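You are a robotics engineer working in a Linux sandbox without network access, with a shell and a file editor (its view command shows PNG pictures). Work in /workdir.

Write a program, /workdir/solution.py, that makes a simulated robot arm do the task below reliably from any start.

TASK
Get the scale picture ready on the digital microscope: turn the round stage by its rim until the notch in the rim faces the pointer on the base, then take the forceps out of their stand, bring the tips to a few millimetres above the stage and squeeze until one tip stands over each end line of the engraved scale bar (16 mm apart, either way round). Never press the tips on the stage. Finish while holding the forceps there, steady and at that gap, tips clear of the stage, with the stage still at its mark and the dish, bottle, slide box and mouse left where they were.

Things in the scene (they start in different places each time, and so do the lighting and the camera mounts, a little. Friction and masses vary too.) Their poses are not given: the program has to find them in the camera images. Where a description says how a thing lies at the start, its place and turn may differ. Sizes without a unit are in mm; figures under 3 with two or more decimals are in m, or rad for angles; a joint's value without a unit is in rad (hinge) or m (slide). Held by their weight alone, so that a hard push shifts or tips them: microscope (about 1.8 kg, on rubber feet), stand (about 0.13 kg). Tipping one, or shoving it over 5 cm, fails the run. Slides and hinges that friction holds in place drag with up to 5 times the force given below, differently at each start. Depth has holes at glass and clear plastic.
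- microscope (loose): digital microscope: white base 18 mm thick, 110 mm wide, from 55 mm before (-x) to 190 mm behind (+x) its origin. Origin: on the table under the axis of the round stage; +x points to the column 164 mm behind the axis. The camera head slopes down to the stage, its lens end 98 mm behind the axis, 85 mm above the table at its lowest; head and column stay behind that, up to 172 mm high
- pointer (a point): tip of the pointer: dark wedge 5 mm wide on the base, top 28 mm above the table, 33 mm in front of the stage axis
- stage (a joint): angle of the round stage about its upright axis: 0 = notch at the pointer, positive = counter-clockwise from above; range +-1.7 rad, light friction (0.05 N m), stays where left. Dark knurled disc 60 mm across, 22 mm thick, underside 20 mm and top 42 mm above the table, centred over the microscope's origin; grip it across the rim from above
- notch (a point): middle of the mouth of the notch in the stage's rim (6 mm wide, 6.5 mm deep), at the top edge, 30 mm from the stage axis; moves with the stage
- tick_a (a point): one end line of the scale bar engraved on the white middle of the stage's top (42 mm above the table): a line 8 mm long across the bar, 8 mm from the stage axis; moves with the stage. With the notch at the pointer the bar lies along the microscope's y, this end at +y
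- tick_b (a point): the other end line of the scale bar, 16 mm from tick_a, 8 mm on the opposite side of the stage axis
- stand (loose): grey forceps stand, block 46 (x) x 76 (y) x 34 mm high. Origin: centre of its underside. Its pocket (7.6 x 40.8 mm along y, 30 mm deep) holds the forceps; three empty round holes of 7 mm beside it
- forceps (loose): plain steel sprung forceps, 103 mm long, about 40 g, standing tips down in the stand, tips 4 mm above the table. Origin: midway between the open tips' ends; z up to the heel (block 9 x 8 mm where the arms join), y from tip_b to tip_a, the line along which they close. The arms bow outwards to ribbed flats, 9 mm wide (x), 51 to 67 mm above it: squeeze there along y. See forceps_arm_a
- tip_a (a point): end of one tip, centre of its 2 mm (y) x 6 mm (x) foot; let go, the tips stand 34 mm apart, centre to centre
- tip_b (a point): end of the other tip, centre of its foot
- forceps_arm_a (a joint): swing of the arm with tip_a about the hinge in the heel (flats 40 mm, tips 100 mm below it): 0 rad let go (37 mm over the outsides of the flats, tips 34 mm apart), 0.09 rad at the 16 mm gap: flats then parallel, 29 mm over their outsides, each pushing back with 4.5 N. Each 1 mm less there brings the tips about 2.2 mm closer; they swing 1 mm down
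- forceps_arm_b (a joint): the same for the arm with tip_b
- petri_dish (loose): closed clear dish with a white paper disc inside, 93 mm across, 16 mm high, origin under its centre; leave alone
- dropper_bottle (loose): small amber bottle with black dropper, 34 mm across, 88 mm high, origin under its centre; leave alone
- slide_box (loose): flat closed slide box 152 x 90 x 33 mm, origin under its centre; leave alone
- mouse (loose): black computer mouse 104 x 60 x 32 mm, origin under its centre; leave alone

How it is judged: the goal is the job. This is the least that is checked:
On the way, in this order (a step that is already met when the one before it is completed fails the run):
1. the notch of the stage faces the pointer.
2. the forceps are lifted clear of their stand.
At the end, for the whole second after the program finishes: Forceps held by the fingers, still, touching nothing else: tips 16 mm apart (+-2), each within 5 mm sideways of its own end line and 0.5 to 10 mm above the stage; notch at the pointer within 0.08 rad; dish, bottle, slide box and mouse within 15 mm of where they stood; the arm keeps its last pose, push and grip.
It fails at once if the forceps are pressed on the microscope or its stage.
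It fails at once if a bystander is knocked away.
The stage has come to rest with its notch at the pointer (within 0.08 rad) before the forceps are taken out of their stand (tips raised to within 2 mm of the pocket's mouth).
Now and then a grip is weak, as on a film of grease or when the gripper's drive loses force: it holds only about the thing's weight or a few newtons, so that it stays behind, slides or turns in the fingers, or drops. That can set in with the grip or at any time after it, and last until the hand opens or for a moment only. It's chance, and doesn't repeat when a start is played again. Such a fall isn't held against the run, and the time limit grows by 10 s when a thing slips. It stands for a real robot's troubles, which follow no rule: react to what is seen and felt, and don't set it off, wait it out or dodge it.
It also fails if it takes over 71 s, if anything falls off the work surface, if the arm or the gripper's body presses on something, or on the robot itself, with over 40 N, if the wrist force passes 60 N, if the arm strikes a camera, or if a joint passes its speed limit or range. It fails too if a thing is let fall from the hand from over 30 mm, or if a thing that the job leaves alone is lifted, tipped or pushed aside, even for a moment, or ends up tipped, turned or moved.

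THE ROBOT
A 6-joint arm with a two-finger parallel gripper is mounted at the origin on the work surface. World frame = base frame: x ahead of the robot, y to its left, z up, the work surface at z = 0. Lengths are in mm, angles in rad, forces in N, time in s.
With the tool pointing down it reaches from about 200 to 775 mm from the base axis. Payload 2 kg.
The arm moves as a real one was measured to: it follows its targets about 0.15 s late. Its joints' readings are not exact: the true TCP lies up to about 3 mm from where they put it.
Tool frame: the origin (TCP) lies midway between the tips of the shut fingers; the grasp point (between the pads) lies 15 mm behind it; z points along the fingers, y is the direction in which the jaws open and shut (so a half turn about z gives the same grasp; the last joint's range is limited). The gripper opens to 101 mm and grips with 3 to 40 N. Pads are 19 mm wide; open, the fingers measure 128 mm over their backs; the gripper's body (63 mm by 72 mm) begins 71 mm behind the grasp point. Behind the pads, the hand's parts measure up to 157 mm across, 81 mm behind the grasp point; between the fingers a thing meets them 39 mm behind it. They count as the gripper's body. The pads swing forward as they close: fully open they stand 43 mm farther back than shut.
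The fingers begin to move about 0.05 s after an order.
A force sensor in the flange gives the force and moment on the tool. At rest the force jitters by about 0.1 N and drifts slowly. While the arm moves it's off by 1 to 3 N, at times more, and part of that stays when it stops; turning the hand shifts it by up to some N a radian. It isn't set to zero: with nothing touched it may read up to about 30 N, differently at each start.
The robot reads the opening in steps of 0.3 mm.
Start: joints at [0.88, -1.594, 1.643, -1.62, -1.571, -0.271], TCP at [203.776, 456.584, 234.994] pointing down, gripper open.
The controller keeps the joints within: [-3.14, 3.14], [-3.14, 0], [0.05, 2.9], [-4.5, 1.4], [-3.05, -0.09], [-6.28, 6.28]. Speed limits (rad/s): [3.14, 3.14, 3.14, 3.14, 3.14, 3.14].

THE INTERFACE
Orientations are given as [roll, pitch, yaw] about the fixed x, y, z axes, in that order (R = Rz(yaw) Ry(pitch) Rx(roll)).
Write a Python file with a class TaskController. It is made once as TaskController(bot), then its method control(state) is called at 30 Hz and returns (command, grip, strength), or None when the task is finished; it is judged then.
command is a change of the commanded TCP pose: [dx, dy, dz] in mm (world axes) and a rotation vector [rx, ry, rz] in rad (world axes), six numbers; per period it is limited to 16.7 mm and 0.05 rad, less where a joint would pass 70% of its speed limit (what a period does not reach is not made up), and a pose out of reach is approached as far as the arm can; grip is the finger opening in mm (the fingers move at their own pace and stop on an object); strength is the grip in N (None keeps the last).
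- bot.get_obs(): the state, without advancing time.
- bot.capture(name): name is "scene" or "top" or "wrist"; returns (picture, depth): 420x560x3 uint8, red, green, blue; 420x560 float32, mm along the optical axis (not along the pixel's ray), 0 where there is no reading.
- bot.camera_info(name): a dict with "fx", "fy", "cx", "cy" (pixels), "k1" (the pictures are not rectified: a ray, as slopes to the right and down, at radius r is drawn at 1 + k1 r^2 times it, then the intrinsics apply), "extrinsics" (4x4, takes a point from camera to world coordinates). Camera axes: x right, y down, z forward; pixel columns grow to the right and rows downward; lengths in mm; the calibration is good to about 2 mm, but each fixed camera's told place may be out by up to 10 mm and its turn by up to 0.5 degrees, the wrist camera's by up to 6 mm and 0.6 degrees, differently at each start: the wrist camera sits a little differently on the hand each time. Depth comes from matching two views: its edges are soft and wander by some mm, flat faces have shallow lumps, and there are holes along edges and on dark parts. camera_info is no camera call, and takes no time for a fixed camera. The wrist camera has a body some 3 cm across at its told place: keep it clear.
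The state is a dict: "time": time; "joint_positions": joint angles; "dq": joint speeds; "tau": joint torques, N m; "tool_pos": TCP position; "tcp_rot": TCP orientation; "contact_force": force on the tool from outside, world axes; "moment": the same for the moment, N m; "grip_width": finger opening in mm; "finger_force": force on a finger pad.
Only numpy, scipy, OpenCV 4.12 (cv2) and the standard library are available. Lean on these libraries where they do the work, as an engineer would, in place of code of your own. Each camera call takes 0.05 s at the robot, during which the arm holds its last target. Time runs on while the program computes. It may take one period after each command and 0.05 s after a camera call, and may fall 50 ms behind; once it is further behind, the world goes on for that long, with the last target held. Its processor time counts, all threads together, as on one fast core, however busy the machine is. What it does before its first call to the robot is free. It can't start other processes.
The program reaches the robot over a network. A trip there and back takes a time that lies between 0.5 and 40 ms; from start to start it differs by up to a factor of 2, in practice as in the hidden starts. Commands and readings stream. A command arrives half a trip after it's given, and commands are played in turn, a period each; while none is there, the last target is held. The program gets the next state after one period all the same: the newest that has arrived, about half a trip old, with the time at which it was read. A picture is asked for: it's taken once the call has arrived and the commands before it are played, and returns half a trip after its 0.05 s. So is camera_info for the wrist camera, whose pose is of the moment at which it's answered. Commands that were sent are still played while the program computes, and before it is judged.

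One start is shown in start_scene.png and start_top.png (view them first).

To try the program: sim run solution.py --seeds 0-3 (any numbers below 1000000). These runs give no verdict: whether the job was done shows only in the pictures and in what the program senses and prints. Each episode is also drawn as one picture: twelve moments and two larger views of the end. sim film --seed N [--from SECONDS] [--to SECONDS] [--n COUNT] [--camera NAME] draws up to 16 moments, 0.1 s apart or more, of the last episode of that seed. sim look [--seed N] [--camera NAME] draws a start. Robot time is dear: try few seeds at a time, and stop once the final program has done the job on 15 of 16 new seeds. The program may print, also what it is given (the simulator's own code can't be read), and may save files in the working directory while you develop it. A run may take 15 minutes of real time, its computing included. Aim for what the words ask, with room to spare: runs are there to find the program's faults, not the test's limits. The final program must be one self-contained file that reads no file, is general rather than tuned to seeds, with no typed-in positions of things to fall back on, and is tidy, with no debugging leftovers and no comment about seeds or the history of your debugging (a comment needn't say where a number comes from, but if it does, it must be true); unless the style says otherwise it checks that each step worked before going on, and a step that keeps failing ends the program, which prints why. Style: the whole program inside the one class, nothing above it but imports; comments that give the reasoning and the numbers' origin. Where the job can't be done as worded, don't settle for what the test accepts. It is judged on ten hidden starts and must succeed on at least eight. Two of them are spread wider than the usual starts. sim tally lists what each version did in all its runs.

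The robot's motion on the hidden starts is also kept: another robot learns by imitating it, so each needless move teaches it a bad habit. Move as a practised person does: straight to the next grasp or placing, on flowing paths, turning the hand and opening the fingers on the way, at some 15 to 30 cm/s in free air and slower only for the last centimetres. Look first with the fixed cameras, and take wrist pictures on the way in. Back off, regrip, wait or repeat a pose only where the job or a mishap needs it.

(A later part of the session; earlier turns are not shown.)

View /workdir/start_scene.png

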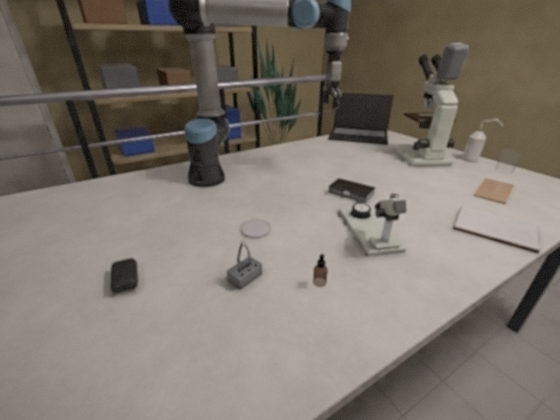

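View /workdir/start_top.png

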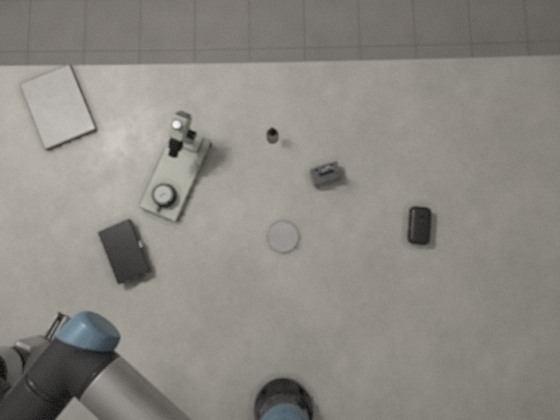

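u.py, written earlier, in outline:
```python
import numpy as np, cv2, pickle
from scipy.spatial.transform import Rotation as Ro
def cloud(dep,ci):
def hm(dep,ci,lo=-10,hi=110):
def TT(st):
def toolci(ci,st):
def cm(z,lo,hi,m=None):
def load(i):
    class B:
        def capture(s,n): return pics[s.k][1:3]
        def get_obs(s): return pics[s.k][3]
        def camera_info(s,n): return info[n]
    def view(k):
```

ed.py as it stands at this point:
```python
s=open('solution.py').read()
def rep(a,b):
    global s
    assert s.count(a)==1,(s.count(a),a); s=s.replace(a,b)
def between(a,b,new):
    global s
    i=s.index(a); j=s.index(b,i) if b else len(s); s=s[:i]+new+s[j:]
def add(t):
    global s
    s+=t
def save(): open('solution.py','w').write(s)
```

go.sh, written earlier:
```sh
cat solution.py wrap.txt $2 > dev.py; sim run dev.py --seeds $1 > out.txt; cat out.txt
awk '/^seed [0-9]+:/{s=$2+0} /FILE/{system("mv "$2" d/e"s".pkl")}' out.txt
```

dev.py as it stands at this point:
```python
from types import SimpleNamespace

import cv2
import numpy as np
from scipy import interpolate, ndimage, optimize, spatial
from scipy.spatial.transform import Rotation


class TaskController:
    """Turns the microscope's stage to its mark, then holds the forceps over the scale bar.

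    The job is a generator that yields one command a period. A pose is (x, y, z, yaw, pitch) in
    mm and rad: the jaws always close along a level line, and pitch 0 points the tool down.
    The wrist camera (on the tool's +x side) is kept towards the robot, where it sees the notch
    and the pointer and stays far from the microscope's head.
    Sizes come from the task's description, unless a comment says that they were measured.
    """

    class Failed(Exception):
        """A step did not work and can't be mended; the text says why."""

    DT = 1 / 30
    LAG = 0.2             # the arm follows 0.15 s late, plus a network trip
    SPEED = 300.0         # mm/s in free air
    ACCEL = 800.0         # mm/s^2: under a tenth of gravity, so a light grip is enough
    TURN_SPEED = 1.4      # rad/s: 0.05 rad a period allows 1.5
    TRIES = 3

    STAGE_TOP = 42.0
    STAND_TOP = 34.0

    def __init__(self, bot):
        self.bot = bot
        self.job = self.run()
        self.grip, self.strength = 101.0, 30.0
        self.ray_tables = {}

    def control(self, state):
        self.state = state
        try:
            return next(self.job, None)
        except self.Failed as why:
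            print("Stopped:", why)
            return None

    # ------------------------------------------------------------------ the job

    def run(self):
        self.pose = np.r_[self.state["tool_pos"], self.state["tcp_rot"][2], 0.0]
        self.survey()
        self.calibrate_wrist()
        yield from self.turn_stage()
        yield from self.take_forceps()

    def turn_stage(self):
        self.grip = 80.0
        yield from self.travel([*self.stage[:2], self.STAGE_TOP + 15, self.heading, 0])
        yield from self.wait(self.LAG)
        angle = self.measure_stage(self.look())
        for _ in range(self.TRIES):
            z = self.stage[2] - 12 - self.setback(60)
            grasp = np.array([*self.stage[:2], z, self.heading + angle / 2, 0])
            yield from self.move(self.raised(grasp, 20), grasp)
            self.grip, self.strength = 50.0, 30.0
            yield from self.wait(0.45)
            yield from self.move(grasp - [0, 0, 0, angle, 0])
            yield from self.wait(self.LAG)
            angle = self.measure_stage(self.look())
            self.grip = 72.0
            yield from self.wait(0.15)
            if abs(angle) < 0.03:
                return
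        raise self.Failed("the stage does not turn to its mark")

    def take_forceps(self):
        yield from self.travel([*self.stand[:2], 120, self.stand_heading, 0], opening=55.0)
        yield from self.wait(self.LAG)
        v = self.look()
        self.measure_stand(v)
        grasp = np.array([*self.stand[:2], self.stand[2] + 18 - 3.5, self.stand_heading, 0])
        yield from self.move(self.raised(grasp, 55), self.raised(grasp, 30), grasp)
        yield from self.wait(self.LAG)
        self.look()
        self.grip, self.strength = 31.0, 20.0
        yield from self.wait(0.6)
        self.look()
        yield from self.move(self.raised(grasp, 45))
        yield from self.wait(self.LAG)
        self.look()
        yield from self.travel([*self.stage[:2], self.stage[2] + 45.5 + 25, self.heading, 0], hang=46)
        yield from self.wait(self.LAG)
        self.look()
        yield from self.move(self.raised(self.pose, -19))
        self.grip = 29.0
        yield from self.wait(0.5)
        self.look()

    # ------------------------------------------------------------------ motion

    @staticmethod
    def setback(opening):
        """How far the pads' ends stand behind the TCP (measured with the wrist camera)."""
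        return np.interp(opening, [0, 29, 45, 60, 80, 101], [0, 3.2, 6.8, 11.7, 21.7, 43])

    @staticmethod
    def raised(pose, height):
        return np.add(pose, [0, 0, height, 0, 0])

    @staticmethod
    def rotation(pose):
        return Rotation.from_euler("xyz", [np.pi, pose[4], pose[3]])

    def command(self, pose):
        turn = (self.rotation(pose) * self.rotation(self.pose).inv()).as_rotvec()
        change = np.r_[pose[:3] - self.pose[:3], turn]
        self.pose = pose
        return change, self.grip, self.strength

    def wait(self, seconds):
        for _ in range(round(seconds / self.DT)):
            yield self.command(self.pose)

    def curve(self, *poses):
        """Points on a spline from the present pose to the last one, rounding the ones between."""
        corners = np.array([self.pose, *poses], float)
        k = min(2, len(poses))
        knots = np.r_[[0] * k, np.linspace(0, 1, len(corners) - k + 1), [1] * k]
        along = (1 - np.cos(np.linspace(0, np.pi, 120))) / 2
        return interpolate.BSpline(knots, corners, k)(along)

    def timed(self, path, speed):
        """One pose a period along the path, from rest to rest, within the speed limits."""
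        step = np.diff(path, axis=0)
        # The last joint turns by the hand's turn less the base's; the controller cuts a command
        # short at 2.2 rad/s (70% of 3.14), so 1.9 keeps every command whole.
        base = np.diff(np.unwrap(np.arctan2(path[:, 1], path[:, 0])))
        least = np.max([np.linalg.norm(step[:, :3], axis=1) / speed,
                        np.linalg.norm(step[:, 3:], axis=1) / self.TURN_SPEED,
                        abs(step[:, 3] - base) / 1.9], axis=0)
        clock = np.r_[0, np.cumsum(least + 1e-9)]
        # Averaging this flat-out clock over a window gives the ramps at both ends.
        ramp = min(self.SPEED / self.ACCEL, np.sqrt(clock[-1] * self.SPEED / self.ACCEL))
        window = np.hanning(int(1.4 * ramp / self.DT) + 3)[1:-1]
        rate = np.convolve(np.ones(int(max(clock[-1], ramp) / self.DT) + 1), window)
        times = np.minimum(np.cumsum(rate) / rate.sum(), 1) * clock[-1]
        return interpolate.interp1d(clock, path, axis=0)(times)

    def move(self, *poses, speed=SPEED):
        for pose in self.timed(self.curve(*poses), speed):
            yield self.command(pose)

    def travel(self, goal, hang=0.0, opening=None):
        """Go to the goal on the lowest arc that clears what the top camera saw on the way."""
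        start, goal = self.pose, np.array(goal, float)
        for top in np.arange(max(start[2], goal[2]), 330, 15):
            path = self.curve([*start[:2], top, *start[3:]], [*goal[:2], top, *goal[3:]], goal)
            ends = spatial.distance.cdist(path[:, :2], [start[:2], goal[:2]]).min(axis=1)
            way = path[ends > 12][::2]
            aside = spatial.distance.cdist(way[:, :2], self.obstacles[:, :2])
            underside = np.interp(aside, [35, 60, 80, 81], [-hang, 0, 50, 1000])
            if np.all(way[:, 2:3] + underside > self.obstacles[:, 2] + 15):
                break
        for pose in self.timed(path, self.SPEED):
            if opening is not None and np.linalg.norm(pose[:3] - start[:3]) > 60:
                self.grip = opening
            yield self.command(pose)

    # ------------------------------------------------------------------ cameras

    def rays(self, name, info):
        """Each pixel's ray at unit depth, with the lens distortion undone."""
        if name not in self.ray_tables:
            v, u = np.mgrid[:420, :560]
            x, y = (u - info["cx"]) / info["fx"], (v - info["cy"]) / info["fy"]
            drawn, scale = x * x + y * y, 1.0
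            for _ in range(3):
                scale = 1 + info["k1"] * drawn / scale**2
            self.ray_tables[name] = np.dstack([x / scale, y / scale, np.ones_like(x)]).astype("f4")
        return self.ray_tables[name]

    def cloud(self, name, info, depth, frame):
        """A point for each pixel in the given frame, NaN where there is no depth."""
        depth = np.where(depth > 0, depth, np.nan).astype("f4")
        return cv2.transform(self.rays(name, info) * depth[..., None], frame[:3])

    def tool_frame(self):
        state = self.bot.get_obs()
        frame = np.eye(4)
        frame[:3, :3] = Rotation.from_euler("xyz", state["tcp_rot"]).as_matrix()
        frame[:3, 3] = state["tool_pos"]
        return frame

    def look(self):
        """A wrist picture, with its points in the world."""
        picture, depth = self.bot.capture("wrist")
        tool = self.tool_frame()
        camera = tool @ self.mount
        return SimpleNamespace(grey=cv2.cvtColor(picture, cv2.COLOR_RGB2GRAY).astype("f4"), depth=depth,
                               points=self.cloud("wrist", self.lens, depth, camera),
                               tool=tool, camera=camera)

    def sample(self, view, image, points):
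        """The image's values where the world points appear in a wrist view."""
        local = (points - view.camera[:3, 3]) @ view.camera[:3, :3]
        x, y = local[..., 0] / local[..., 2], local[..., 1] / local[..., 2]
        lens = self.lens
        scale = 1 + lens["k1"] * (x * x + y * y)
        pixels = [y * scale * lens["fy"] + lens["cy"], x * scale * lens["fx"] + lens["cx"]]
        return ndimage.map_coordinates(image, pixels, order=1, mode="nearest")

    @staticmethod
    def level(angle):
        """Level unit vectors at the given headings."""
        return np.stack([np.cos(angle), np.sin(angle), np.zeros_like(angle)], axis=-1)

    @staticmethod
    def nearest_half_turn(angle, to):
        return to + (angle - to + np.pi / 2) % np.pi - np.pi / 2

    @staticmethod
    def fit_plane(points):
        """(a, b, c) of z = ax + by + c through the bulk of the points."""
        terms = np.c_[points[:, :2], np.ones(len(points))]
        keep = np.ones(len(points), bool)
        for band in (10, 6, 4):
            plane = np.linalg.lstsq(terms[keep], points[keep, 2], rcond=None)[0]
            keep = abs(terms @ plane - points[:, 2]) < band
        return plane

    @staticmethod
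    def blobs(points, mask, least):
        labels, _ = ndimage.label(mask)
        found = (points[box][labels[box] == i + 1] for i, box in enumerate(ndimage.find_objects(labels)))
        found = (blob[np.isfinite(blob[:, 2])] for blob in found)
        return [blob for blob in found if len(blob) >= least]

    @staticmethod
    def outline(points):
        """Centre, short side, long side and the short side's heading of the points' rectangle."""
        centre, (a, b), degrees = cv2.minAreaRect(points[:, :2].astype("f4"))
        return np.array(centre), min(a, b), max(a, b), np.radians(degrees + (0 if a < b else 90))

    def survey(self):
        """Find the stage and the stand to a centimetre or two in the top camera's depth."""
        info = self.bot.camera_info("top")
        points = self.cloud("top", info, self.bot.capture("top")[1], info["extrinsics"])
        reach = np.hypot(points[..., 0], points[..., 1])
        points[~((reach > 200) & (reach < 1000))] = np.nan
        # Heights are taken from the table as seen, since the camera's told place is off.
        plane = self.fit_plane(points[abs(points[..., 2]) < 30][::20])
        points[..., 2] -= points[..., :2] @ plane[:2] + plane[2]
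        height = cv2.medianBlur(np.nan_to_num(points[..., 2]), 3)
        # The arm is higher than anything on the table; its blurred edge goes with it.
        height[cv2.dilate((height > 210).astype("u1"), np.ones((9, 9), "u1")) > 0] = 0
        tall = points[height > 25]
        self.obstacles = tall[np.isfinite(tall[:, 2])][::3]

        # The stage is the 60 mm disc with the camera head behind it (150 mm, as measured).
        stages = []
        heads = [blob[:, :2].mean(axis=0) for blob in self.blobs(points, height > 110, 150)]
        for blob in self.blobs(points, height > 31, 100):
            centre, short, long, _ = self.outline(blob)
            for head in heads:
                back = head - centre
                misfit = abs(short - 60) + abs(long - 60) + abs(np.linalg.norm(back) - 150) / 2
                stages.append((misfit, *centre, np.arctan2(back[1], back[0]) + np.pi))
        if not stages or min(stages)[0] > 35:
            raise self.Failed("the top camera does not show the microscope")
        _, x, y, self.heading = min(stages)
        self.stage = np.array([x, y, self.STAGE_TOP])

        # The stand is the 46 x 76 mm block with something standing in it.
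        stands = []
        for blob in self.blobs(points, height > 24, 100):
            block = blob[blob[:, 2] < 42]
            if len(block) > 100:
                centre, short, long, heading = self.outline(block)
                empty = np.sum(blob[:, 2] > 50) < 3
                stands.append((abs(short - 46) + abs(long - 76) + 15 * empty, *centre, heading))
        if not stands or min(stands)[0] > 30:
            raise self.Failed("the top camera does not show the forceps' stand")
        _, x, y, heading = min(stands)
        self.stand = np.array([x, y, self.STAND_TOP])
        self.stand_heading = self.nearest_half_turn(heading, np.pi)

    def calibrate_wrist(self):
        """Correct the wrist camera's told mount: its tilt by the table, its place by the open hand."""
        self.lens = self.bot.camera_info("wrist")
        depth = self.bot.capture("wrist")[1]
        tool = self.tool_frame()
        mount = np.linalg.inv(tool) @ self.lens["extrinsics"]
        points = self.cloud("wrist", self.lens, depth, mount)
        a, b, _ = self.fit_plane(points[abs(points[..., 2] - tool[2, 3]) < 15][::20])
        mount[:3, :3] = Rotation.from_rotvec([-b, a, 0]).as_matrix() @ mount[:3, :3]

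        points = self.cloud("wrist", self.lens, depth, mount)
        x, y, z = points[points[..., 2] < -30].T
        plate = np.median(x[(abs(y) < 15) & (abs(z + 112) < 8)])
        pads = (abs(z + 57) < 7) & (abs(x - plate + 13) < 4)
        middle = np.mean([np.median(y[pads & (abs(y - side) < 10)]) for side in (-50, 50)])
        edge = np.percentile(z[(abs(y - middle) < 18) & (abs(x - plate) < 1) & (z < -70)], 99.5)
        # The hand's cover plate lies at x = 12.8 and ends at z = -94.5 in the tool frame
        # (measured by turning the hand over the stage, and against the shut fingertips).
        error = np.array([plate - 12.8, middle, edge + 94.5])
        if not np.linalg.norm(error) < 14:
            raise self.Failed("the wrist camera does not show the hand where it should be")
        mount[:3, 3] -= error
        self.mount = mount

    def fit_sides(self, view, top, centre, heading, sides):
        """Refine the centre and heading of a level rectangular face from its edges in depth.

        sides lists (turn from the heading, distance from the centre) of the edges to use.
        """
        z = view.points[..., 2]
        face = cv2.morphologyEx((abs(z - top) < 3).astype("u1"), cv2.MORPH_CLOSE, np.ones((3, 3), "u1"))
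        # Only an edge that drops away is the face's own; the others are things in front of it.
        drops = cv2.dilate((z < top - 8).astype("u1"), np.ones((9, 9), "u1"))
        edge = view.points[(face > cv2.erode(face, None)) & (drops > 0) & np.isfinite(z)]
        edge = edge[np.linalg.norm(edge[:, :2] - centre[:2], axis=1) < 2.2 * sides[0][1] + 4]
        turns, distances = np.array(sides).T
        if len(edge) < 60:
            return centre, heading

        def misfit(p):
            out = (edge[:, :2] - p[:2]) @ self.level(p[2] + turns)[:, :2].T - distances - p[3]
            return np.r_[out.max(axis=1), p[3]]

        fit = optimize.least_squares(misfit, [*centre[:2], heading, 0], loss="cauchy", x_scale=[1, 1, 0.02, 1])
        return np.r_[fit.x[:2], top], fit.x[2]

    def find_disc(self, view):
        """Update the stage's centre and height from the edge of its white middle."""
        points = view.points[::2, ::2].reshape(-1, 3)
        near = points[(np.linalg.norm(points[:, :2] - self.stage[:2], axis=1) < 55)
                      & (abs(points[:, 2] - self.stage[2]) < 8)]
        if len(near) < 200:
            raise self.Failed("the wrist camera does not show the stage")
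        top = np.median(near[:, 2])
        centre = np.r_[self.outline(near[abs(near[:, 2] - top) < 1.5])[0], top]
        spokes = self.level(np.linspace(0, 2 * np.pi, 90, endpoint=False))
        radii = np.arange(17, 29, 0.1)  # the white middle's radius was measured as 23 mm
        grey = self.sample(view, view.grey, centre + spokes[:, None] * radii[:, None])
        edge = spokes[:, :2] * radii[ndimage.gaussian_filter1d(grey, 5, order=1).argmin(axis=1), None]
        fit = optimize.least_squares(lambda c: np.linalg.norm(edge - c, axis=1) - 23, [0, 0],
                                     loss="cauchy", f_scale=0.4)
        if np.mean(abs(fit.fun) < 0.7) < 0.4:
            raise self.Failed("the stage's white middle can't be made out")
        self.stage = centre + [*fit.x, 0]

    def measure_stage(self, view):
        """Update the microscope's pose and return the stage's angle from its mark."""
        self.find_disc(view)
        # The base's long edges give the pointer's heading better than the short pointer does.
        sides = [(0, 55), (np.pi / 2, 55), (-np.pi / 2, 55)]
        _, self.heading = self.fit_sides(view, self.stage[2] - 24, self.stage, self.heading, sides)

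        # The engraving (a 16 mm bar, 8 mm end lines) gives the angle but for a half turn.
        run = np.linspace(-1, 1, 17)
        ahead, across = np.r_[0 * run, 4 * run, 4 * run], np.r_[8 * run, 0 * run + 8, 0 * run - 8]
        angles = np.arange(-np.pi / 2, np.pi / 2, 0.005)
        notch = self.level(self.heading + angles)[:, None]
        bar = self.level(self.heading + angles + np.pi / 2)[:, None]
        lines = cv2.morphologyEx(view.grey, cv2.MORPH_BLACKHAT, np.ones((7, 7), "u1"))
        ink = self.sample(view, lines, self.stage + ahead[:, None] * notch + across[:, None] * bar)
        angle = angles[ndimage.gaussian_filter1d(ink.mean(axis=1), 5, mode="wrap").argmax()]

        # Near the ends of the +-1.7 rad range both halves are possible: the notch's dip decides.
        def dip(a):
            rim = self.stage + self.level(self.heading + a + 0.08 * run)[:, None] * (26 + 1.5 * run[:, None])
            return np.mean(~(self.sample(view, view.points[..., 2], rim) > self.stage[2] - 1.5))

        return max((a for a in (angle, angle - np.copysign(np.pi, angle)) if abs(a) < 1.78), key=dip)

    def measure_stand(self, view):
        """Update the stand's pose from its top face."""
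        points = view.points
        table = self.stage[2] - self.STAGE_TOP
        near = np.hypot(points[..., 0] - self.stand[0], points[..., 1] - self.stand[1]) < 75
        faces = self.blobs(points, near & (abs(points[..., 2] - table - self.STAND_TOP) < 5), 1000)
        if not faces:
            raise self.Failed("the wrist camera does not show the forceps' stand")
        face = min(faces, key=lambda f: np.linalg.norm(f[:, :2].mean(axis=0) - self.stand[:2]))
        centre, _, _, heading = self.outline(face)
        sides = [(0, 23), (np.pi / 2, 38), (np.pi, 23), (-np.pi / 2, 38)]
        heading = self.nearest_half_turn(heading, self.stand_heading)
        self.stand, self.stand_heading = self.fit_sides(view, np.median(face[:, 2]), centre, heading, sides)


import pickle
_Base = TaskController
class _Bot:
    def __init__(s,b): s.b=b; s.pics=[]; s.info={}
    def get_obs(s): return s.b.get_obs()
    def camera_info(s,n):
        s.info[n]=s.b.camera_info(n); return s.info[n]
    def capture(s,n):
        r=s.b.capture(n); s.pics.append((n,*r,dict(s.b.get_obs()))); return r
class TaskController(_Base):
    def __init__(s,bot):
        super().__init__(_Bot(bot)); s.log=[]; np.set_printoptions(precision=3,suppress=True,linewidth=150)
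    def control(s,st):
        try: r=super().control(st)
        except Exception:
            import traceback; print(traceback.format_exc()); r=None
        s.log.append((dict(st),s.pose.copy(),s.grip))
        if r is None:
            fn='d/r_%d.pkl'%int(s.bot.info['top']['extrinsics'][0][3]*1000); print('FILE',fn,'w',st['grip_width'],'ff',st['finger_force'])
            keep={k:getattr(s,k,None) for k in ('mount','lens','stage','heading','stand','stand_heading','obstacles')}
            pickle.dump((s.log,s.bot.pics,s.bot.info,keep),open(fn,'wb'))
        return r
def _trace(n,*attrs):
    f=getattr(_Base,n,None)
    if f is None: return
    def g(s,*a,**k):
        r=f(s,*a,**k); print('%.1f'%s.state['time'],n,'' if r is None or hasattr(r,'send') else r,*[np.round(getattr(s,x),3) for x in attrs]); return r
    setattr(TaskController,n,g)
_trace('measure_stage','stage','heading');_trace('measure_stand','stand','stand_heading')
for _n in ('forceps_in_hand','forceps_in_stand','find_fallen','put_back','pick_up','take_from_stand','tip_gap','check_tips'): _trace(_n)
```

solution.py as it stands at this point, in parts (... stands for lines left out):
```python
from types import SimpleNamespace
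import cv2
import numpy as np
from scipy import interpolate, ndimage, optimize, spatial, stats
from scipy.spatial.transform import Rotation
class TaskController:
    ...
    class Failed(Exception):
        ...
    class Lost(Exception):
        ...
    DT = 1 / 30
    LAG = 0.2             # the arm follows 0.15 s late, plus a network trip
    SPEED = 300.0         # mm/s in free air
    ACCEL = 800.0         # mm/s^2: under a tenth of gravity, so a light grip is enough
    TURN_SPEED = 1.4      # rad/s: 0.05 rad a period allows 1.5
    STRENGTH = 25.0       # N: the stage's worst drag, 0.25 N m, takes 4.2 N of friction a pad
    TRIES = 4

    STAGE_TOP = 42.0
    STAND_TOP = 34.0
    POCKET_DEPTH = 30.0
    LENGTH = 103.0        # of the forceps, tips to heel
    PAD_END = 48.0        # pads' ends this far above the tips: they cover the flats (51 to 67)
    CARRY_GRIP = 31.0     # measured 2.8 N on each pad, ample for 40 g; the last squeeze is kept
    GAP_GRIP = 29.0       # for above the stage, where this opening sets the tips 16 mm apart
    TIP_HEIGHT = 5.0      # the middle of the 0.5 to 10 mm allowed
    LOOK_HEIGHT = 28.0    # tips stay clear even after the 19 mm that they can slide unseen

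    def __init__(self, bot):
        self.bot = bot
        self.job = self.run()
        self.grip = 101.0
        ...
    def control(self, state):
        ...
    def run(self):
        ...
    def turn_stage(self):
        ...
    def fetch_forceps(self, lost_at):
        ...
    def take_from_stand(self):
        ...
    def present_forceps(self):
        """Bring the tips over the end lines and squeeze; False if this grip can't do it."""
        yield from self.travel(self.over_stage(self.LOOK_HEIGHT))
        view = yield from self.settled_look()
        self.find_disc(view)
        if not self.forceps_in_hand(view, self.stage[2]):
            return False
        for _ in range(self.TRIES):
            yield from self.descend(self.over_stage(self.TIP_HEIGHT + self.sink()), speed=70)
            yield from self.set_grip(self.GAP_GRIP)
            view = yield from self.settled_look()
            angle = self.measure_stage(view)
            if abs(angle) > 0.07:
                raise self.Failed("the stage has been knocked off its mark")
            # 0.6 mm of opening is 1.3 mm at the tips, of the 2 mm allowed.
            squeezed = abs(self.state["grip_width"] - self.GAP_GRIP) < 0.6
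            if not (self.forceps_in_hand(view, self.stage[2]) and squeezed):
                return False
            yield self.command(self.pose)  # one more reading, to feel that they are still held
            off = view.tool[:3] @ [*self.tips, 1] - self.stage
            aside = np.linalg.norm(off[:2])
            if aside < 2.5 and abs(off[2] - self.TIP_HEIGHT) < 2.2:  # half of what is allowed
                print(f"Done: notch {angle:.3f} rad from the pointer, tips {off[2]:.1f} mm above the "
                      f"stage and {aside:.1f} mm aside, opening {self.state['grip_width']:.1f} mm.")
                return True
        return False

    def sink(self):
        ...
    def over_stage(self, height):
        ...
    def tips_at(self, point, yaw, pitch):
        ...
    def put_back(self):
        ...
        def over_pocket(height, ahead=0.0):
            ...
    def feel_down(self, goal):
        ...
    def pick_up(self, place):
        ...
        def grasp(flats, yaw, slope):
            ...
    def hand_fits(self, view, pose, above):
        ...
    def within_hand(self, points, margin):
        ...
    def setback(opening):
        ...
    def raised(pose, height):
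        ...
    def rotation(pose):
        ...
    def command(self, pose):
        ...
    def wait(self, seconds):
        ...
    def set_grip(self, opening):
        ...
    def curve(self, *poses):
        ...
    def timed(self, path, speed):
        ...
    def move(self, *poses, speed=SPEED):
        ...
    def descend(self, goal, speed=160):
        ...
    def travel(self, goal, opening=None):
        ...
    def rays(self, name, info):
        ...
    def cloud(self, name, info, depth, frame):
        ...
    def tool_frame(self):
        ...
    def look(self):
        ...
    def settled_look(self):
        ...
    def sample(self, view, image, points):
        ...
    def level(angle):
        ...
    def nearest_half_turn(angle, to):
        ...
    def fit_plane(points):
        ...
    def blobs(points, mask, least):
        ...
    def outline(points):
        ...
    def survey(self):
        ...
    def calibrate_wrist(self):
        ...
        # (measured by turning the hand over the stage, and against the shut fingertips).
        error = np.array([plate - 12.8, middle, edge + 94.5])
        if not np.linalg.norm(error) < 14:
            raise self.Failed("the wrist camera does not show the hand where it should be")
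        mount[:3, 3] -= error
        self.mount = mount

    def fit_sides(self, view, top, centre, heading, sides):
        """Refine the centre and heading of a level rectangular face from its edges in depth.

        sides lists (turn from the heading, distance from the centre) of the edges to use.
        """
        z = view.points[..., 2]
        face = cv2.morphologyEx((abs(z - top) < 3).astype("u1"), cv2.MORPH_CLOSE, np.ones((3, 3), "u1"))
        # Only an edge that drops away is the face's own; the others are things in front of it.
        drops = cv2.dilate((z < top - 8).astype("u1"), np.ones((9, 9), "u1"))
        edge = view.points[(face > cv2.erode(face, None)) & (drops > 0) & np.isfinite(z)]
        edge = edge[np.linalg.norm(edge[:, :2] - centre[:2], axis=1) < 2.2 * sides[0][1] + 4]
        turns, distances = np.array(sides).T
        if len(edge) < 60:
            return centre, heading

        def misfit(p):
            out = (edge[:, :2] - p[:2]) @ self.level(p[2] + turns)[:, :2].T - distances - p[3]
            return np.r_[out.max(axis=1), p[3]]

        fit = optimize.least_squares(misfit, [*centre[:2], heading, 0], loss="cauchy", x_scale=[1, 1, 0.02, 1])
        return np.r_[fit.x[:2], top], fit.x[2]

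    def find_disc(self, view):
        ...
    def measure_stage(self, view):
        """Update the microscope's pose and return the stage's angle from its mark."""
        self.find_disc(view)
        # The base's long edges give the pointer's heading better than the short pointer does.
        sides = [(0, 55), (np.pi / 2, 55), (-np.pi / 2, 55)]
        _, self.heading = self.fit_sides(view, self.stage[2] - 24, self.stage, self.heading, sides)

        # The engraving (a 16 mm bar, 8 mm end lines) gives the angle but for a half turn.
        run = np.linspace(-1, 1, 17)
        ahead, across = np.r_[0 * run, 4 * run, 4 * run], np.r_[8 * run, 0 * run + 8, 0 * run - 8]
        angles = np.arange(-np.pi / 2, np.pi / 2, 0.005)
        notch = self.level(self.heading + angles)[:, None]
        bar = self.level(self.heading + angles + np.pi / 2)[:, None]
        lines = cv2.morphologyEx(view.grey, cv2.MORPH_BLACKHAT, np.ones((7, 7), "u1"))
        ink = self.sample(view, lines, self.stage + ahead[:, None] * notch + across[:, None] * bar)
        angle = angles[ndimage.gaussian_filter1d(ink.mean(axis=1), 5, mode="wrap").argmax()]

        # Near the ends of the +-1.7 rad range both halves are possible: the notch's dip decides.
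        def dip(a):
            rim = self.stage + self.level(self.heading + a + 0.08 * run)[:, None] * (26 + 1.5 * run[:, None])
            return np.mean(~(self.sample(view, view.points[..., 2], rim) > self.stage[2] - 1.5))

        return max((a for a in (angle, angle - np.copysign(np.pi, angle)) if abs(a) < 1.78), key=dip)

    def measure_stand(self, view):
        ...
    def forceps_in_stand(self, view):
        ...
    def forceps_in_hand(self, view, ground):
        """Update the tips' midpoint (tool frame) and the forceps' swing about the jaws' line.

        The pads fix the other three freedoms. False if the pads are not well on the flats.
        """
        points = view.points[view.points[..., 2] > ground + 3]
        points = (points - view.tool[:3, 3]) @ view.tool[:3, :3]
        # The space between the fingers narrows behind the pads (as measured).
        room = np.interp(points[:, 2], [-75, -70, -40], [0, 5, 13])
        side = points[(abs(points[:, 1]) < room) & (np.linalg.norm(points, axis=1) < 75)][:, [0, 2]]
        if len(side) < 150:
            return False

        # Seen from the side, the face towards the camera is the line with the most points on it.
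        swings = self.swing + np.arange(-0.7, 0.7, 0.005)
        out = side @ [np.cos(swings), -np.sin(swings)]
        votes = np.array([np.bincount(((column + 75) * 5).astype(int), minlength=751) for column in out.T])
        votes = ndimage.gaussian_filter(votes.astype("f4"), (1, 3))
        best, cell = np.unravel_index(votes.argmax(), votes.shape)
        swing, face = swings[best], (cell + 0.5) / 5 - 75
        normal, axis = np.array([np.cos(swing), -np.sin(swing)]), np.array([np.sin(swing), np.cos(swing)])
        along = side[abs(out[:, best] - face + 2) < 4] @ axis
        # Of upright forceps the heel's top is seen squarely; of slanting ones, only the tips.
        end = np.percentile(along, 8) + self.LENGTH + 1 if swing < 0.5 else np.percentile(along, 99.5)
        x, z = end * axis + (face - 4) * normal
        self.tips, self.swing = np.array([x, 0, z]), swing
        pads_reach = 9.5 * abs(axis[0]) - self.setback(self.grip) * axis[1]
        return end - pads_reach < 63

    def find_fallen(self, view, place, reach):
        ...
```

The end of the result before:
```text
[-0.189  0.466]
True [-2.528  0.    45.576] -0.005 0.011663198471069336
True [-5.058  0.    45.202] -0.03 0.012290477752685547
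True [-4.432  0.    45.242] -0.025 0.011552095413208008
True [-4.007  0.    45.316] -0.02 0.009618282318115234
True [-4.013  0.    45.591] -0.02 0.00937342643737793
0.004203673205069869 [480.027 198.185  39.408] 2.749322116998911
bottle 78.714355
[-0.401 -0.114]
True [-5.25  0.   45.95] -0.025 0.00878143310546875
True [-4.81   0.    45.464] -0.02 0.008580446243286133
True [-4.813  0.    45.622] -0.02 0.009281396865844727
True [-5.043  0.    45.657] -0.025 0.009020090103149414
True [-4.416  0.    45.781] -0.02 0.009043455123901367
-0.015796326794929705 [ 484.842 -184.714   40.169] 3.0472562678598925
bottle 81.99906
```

```bash
cd /workdir; cat >> u.py <<'E'
def ortho(c,v,z,R=22,s=.1,cx=0):
    x,y=np.mgrid[R:-R:-s,-R:R:s];P=np.dstack([x+cx,y,0*x+z])@v.tool[:3,:3].T+v.tool[:3,3]
    g=c.sample(v,v.grey,P);g=cv2.normalize(g,None,0,255,cv2.NORM_MINMAX).astype('u1');return cv2.cvtColor(g,cv2.COLOR_GRAY2BGR)
def box(o,x,y,a,b,col=(0,0,255),R=22,s=.1):
    cv2.rectangle(o,(int((y-b+R)/s),int((R-x-a)/s)),(int((y+b+R)/s),int((R-x+a)/s)),col);return o
E
python3 -c "
from u import *
r=[]
for i in range(2):
    c,view,log,pics=load(i);q=[]
    for k in (-5,-3):
        v=view(k);q.append(box(ortho(c,v,v.tool[2,3]-c.stand[2]),0,0,3.8,20.4))
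    for k,g in((-2,10.2),(-1,8)):
        o=ortho(c,view(k),45.3);box(o,0,g,3,1);box(o,0,-g,3,1);q.append(o)
    r.append(np.hstack(q))
    for k in (-3,-2,-1):
        v=view(k);P=(v.points.reshape(-1,3)-v.tool[:3,3])@v.tool[:3,:3];P=P[(abs(P[:,1])<13)&(abs(P[:,0])<10)]
        print([round(float(np.percentile(np.r_[P[abs(P[:,2]-z)<4,0],-9],85)),1) for z in range(-54,46,8)], np.median(P[(P[:,2]<-50)&(P[:,2]>-65)&(abs(P[:,0])<3)&(abs(P[:,1])<3),2]))
cv2.imwrite('a.png',np.vstack(r))
"
```

View /workdir/a.png

```text
[2.6, 1.9, 2.0, 1.9, 1.9, 0.6, -0.3, 0.3, 0.3, 0.8, 0.8, 0.7, 0.4] -58.034048004574174
[2.4, 1.8, 2.1, 1.8, 1.7, 0.2, -5.5, 0.6, 0.4, 0.7, 1.0, 0.7, 0.5] -57.98311110418637
[2.5, 1.8, 2.0, 2.0, 2.3, 2.5, 1.7, 0.5, 0.2, 0.7, 0.9, 0.8, 0.5] -57.801007643128514
[1.8, 1.1, 1.2, 1.4, 1.9, -0.0, -2.0, -0.3, -0.4, 0.2, 0.5, 0.4, 0.1] -57.645282015795715
[2.0, 1.4, 1.3, 1.2, 1.3, 1.2, 0.5, -0.0, -0.3, -0.0, 0.3, 0.2, -0.5] -57.50271495081515
[2.1, 1.4, 1.3, 1.6, 2.1, 2.1, 1.2, 0.1, -0.1, -0.2, 0.2, 0.5, 0.1] -57.55951356873301
```

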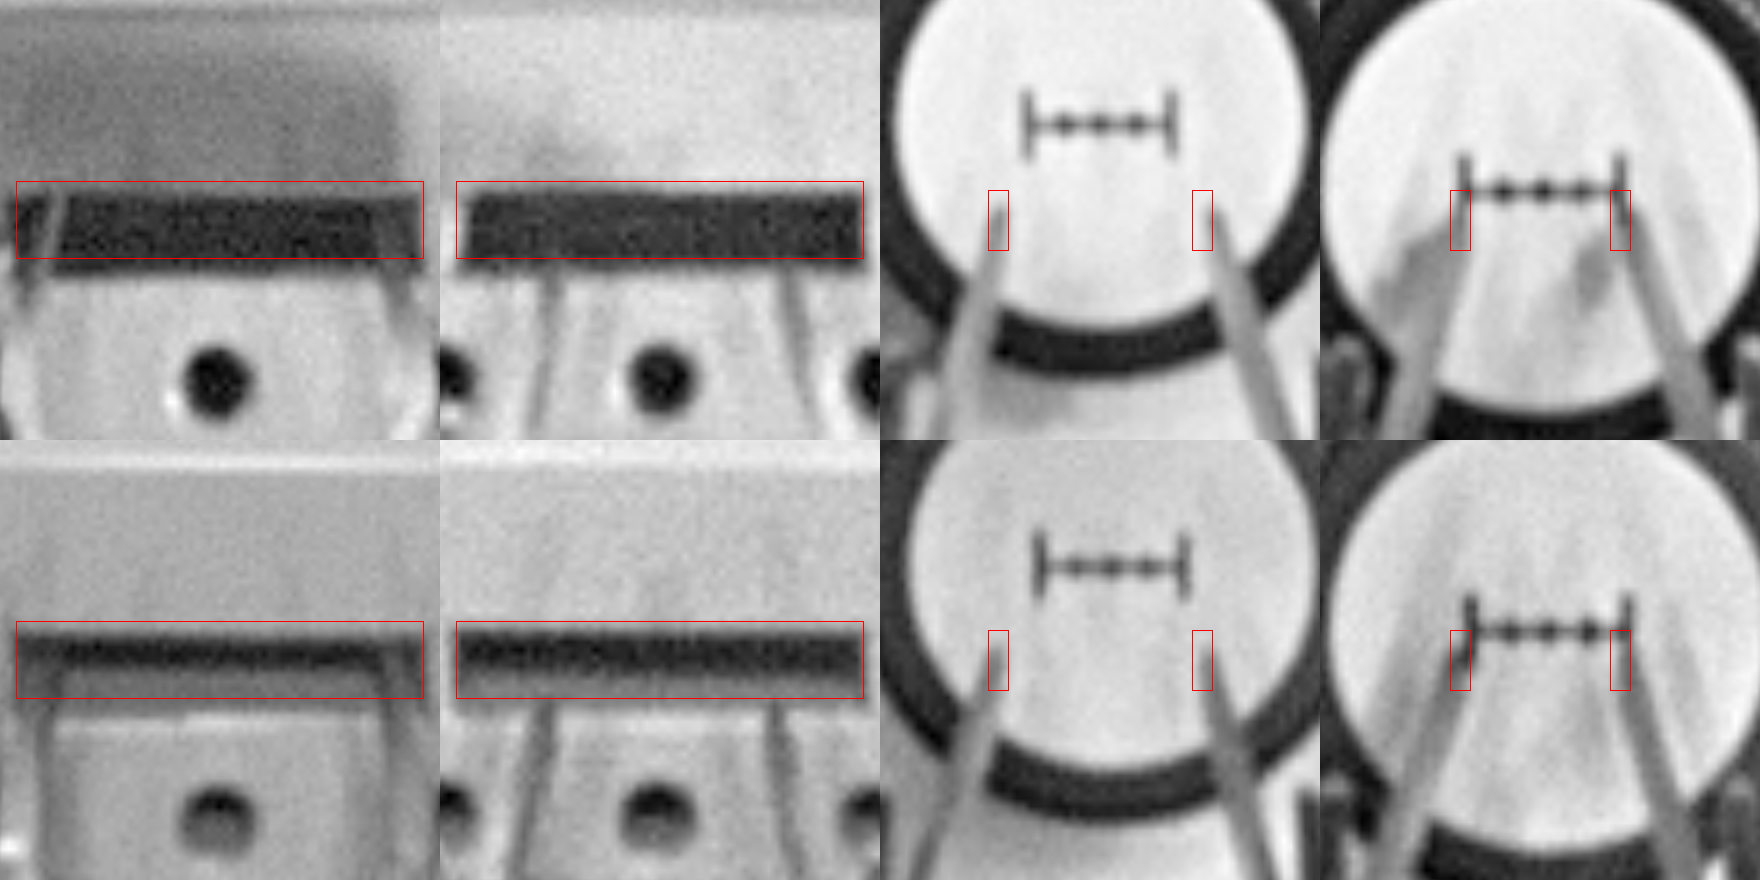

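```bash
cd /workdir; cat > e2.py <<'E'
from ed import *
between("        swing, face = swings[best]","        self.tips, self.swing = np.array([x, 0, z])",'''        face = (cell + 0.5) / 5 - 75
        # The arms taper and their depth blurs backwards: checked against colour pictures, that
        # line is 0.02 rad off the forceps' axis and 2 mm in front of it at the pads.
        swing = swings[best] + 0.02
        normal, axis = np.array([np.cos(swing), -np.sin(swing)]), np.array([np.sin(swing), np.cos(swing)])
        along = side[abs(out[:, best] - face + 2) < 4] @ axis
        # Of upright forceps the heel's top is seen squarely; of slanting ones, only the tips.
        end = np.percentile(along, 8) + self.LENGTH + 1 if swing < 0.5 else np.percentile(along, 99.5)
        x, z = end * axis + (face - 2) * normal
''')
rep("heading, sides)\n\n    def forceps_in_stand","""heading, sides)
        # Depth edges lie 1.1 mm too near the camera, as measured against the pocket in colour.
        self.stand -= 1.1 * self.level(self.stand_heading)

    def forceps_in_stand""")
between("    CARRY_GRIP =","    TIP_HEIGHT",'''    CARRY_GRIP = 31.0     # a light hold for the way: measured 2.8 N on each pad, ample for 40 g
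    GAP_GRIP = 28.8       # tips 16 mm apart at 29; the spring keeps the fingers 0.2 wider (measured)
''')
rep('abs(self.state["grip_width"] - self.GAP_GRIP) < 0.6','abs(self.state["grip_width"] - 29) < 0.6')
save()
E
python3 e2.py; sed -i "s/^for _n in ('forceps_in_hand',/_trace('forceps_in_hand','tips','swing')\nfor _n in (/" wrap.txt; bash go.sh 2-7
```

```text
seed 2: ran (14.67 s)
  peaks (forces smoothed over 0.04 s; joint_speed as a share of its limit): {'wrist_N': 11.59, 'joint_speed': 0.59}
  printed:
    2.5 measure_stage 0.9492036732050497 [496.307 258.385  39.434] 2.962
    5.4 measure_stage 0.014203673205069656 [496.541 257.931  39.304] 2.957
    5.7 take_from_stand 
    8.2 measure_stand  [ 543.015 -195.039   30.594] 2.683
    8.2 forceps_in_stand [ 542.891 -195.338]
    12.0 forceps_in_hand True [-0.7    0.    45.557] 0.0
    13.2 measure_stage 0.01920367320506955 [495.866 258.54   39.46 ] 2.966
    13.2 forceps_in_hand True [-0.9    0.    45.805] 0.0
    Done: notch 0.019 rad from the pointer, tips 5.2 mm above the stage and 0.2 mm aside, opening 28.9 mm.
    FILE d/r_344726.pkl w 28.923000000000002 ff 4.261641874909401
seed 3: stopped at 8.58 s: the force at the wrist passed 60 N (8.58 s)
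  peaks (forces smoothed over 0.04 s; joint_speed as a share of its limit): {'wrist_N': 63.04, 'joint_speed': 0.53}
  printed:
    3.9 measure_stage 0.8842036732050511 [ 513.964 -280.996   39.118] 3.381
    6.5 measure_stage 0.004203673205069869 [ 514.445 -281.408   39.103] 3.378
    6.8 take_from_stand 
seed 4: ran (14.07 s)
  peaks (forces smoothed over 0.04 s; joint_speed as a share of its limit): {'wrist_N': 11.03, 'joint_speed': 0.56}
  printed:
    2.8 measure_stage 1.0392036732050478 [536.395 125.099  39.411] 2.938
    5.7 measure_stage 0.004203673205069869 [536.743 124.432  39.21 ] 2.938
    6.0 take_from_stand 
    8.1 measure_stand  [ 611.94  -206.373   30.907] 3.008
    8.1 forceps_in_stand [ 611.85  -206.597]
    11.5 forceps_in_hand True [-0.9    0.    46.136] 0.0
    12.6 measure_stage 0.014203673205069656 [535.942 125.324  39.724] 2.942
    12.6 forceps_in_hand True [-0.9    0.    46.378] 0.0
    Done: notch 0.014 rad from the pointer, tips 5.4 mm above the stage and 0.3 mm aside, opening 28.9 mm.
    FILE d/r_333321.pkl w 28.923000000000002 ff 4.2730627208948135
seed 5: ran (16.81 s)
  peaks (forces smoothed over 0.04 s; joint_speed as a share of its limit): {'wrist_N': 7.39, 'joint_speed': 0.46}
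  printed:
    3.8 measure_stage 1.1792036732050448 [ 529.2   -253.977   39.101] 2.81
    6.8 measure_stage 0.009203673205069762 [ 529.417 -254.633   39.018] 2.808
    7.1 take_from_stand 
    10.0 measure_stand  [486.528 296.228  30.434] 2.694
    10.0 forceps_in_stand [486.28  296.382]
    14.1 forceps_in_hand True [-0.873  0.    45.315] 0.005
    15.4 measure_stage -0.005796326794929918 [ 528.859 -253.662   39.337] 2.811
    15.4 forceps_in_hand True [-0.243  0.    45.721] 0.01
    Done: notch -0.006 rad from the pointer, tips 5.1 mm above the stage and 0.8 mm aside, opening 28.9 mm.
    FILE d/r_343799.pkl w 28.923000000000002 ff 4.310078546404839
seed 6: ran (14.82 s)
  peaks (forces smoothed over 0.04 s; joint_speed as a share of its limit): {'wrist_N': 10.53, 'joint_speed': 0.6}
  printed:
    2.8 measure_stage 1.1792036732050448 [470.111 118.29   39.822] 3.309
    5.9 measure_stage 0.009203673205069762 [470.602 117.836  39.705] 3.305
    6.2 take_from_stand 
    8.5 measure_stand  [ 659.817 -235.248   31.072] 3.251
    8.5 forceps_in_stand [ 659.615 -235.425]
    12.1 forceps_in_hand True [-1.129  0.    45.714] -0.005
    13.4 measure_stage 0.024203673205069443 [469.643 118.475  40.087] 3.308
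    13.4 forceps_in_hand True [-0.7    0.    45.918] 0.0
    Done: notch 0.024 rad from the pointer, tips 5.3 mm above the stage and 0.8 mm aside, opening 28.9 mm.
    FILE d/r_368905.pkl w 28.923000000000002 ff 4.30718757212162
seed 7: ran (15.57 s)
  peaks (forces smoothed over 0.04 s; joint_speed as a share of its limit): {'wrist_N': 7.58, 'joint_speed': 0.44}
  printed:
    3.7 measure_stage 0.7742036732050535 [ 563.9   -224.787   39.252] 2.71
    6.4 measure_stage 0.009203673205069762 [ 564.154 -225.441   39.227] 2.709
    6.7 take_from_stand 
    9.1 measure_stand  [438.585 199.706  30.597] 3.07
    9.1 forceps_in_stand [438.618 199.742]
    12.9 forceps_in_hand True [-0.7    0.    45.195] 0.0
    14.1 measure_stage 0.03920367320506912 [ 563.607 -224.315   39.414] 2.709
    14.1 forceps_in_hand True [-0.073  0.    45.382] 0.005
    Done: notch 0.039 rad from the pointer, tips 5.2 mm above the stage and 0.8 mm aside, opening 28.9 mm.
    FILE d/r_328042.pkl w 28.923000000000002 ff 4.261955916881561
seed 2 drawn, picture: /workdir/pics/film_19_2.png
seed 3 drawn, picture: /workdir/pics/film_19_3.png
seed 4 drawn, picture: /workdir/pics/film_19_4.png
seed 5 drawn, picture: /workdir/pics/film_19_5.png
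seed 6 drawn, picture: /workdir/pics/film_19_6.png
seed 7 drawn, picture: /workdir/pics/film_19_7.png
6 run
```

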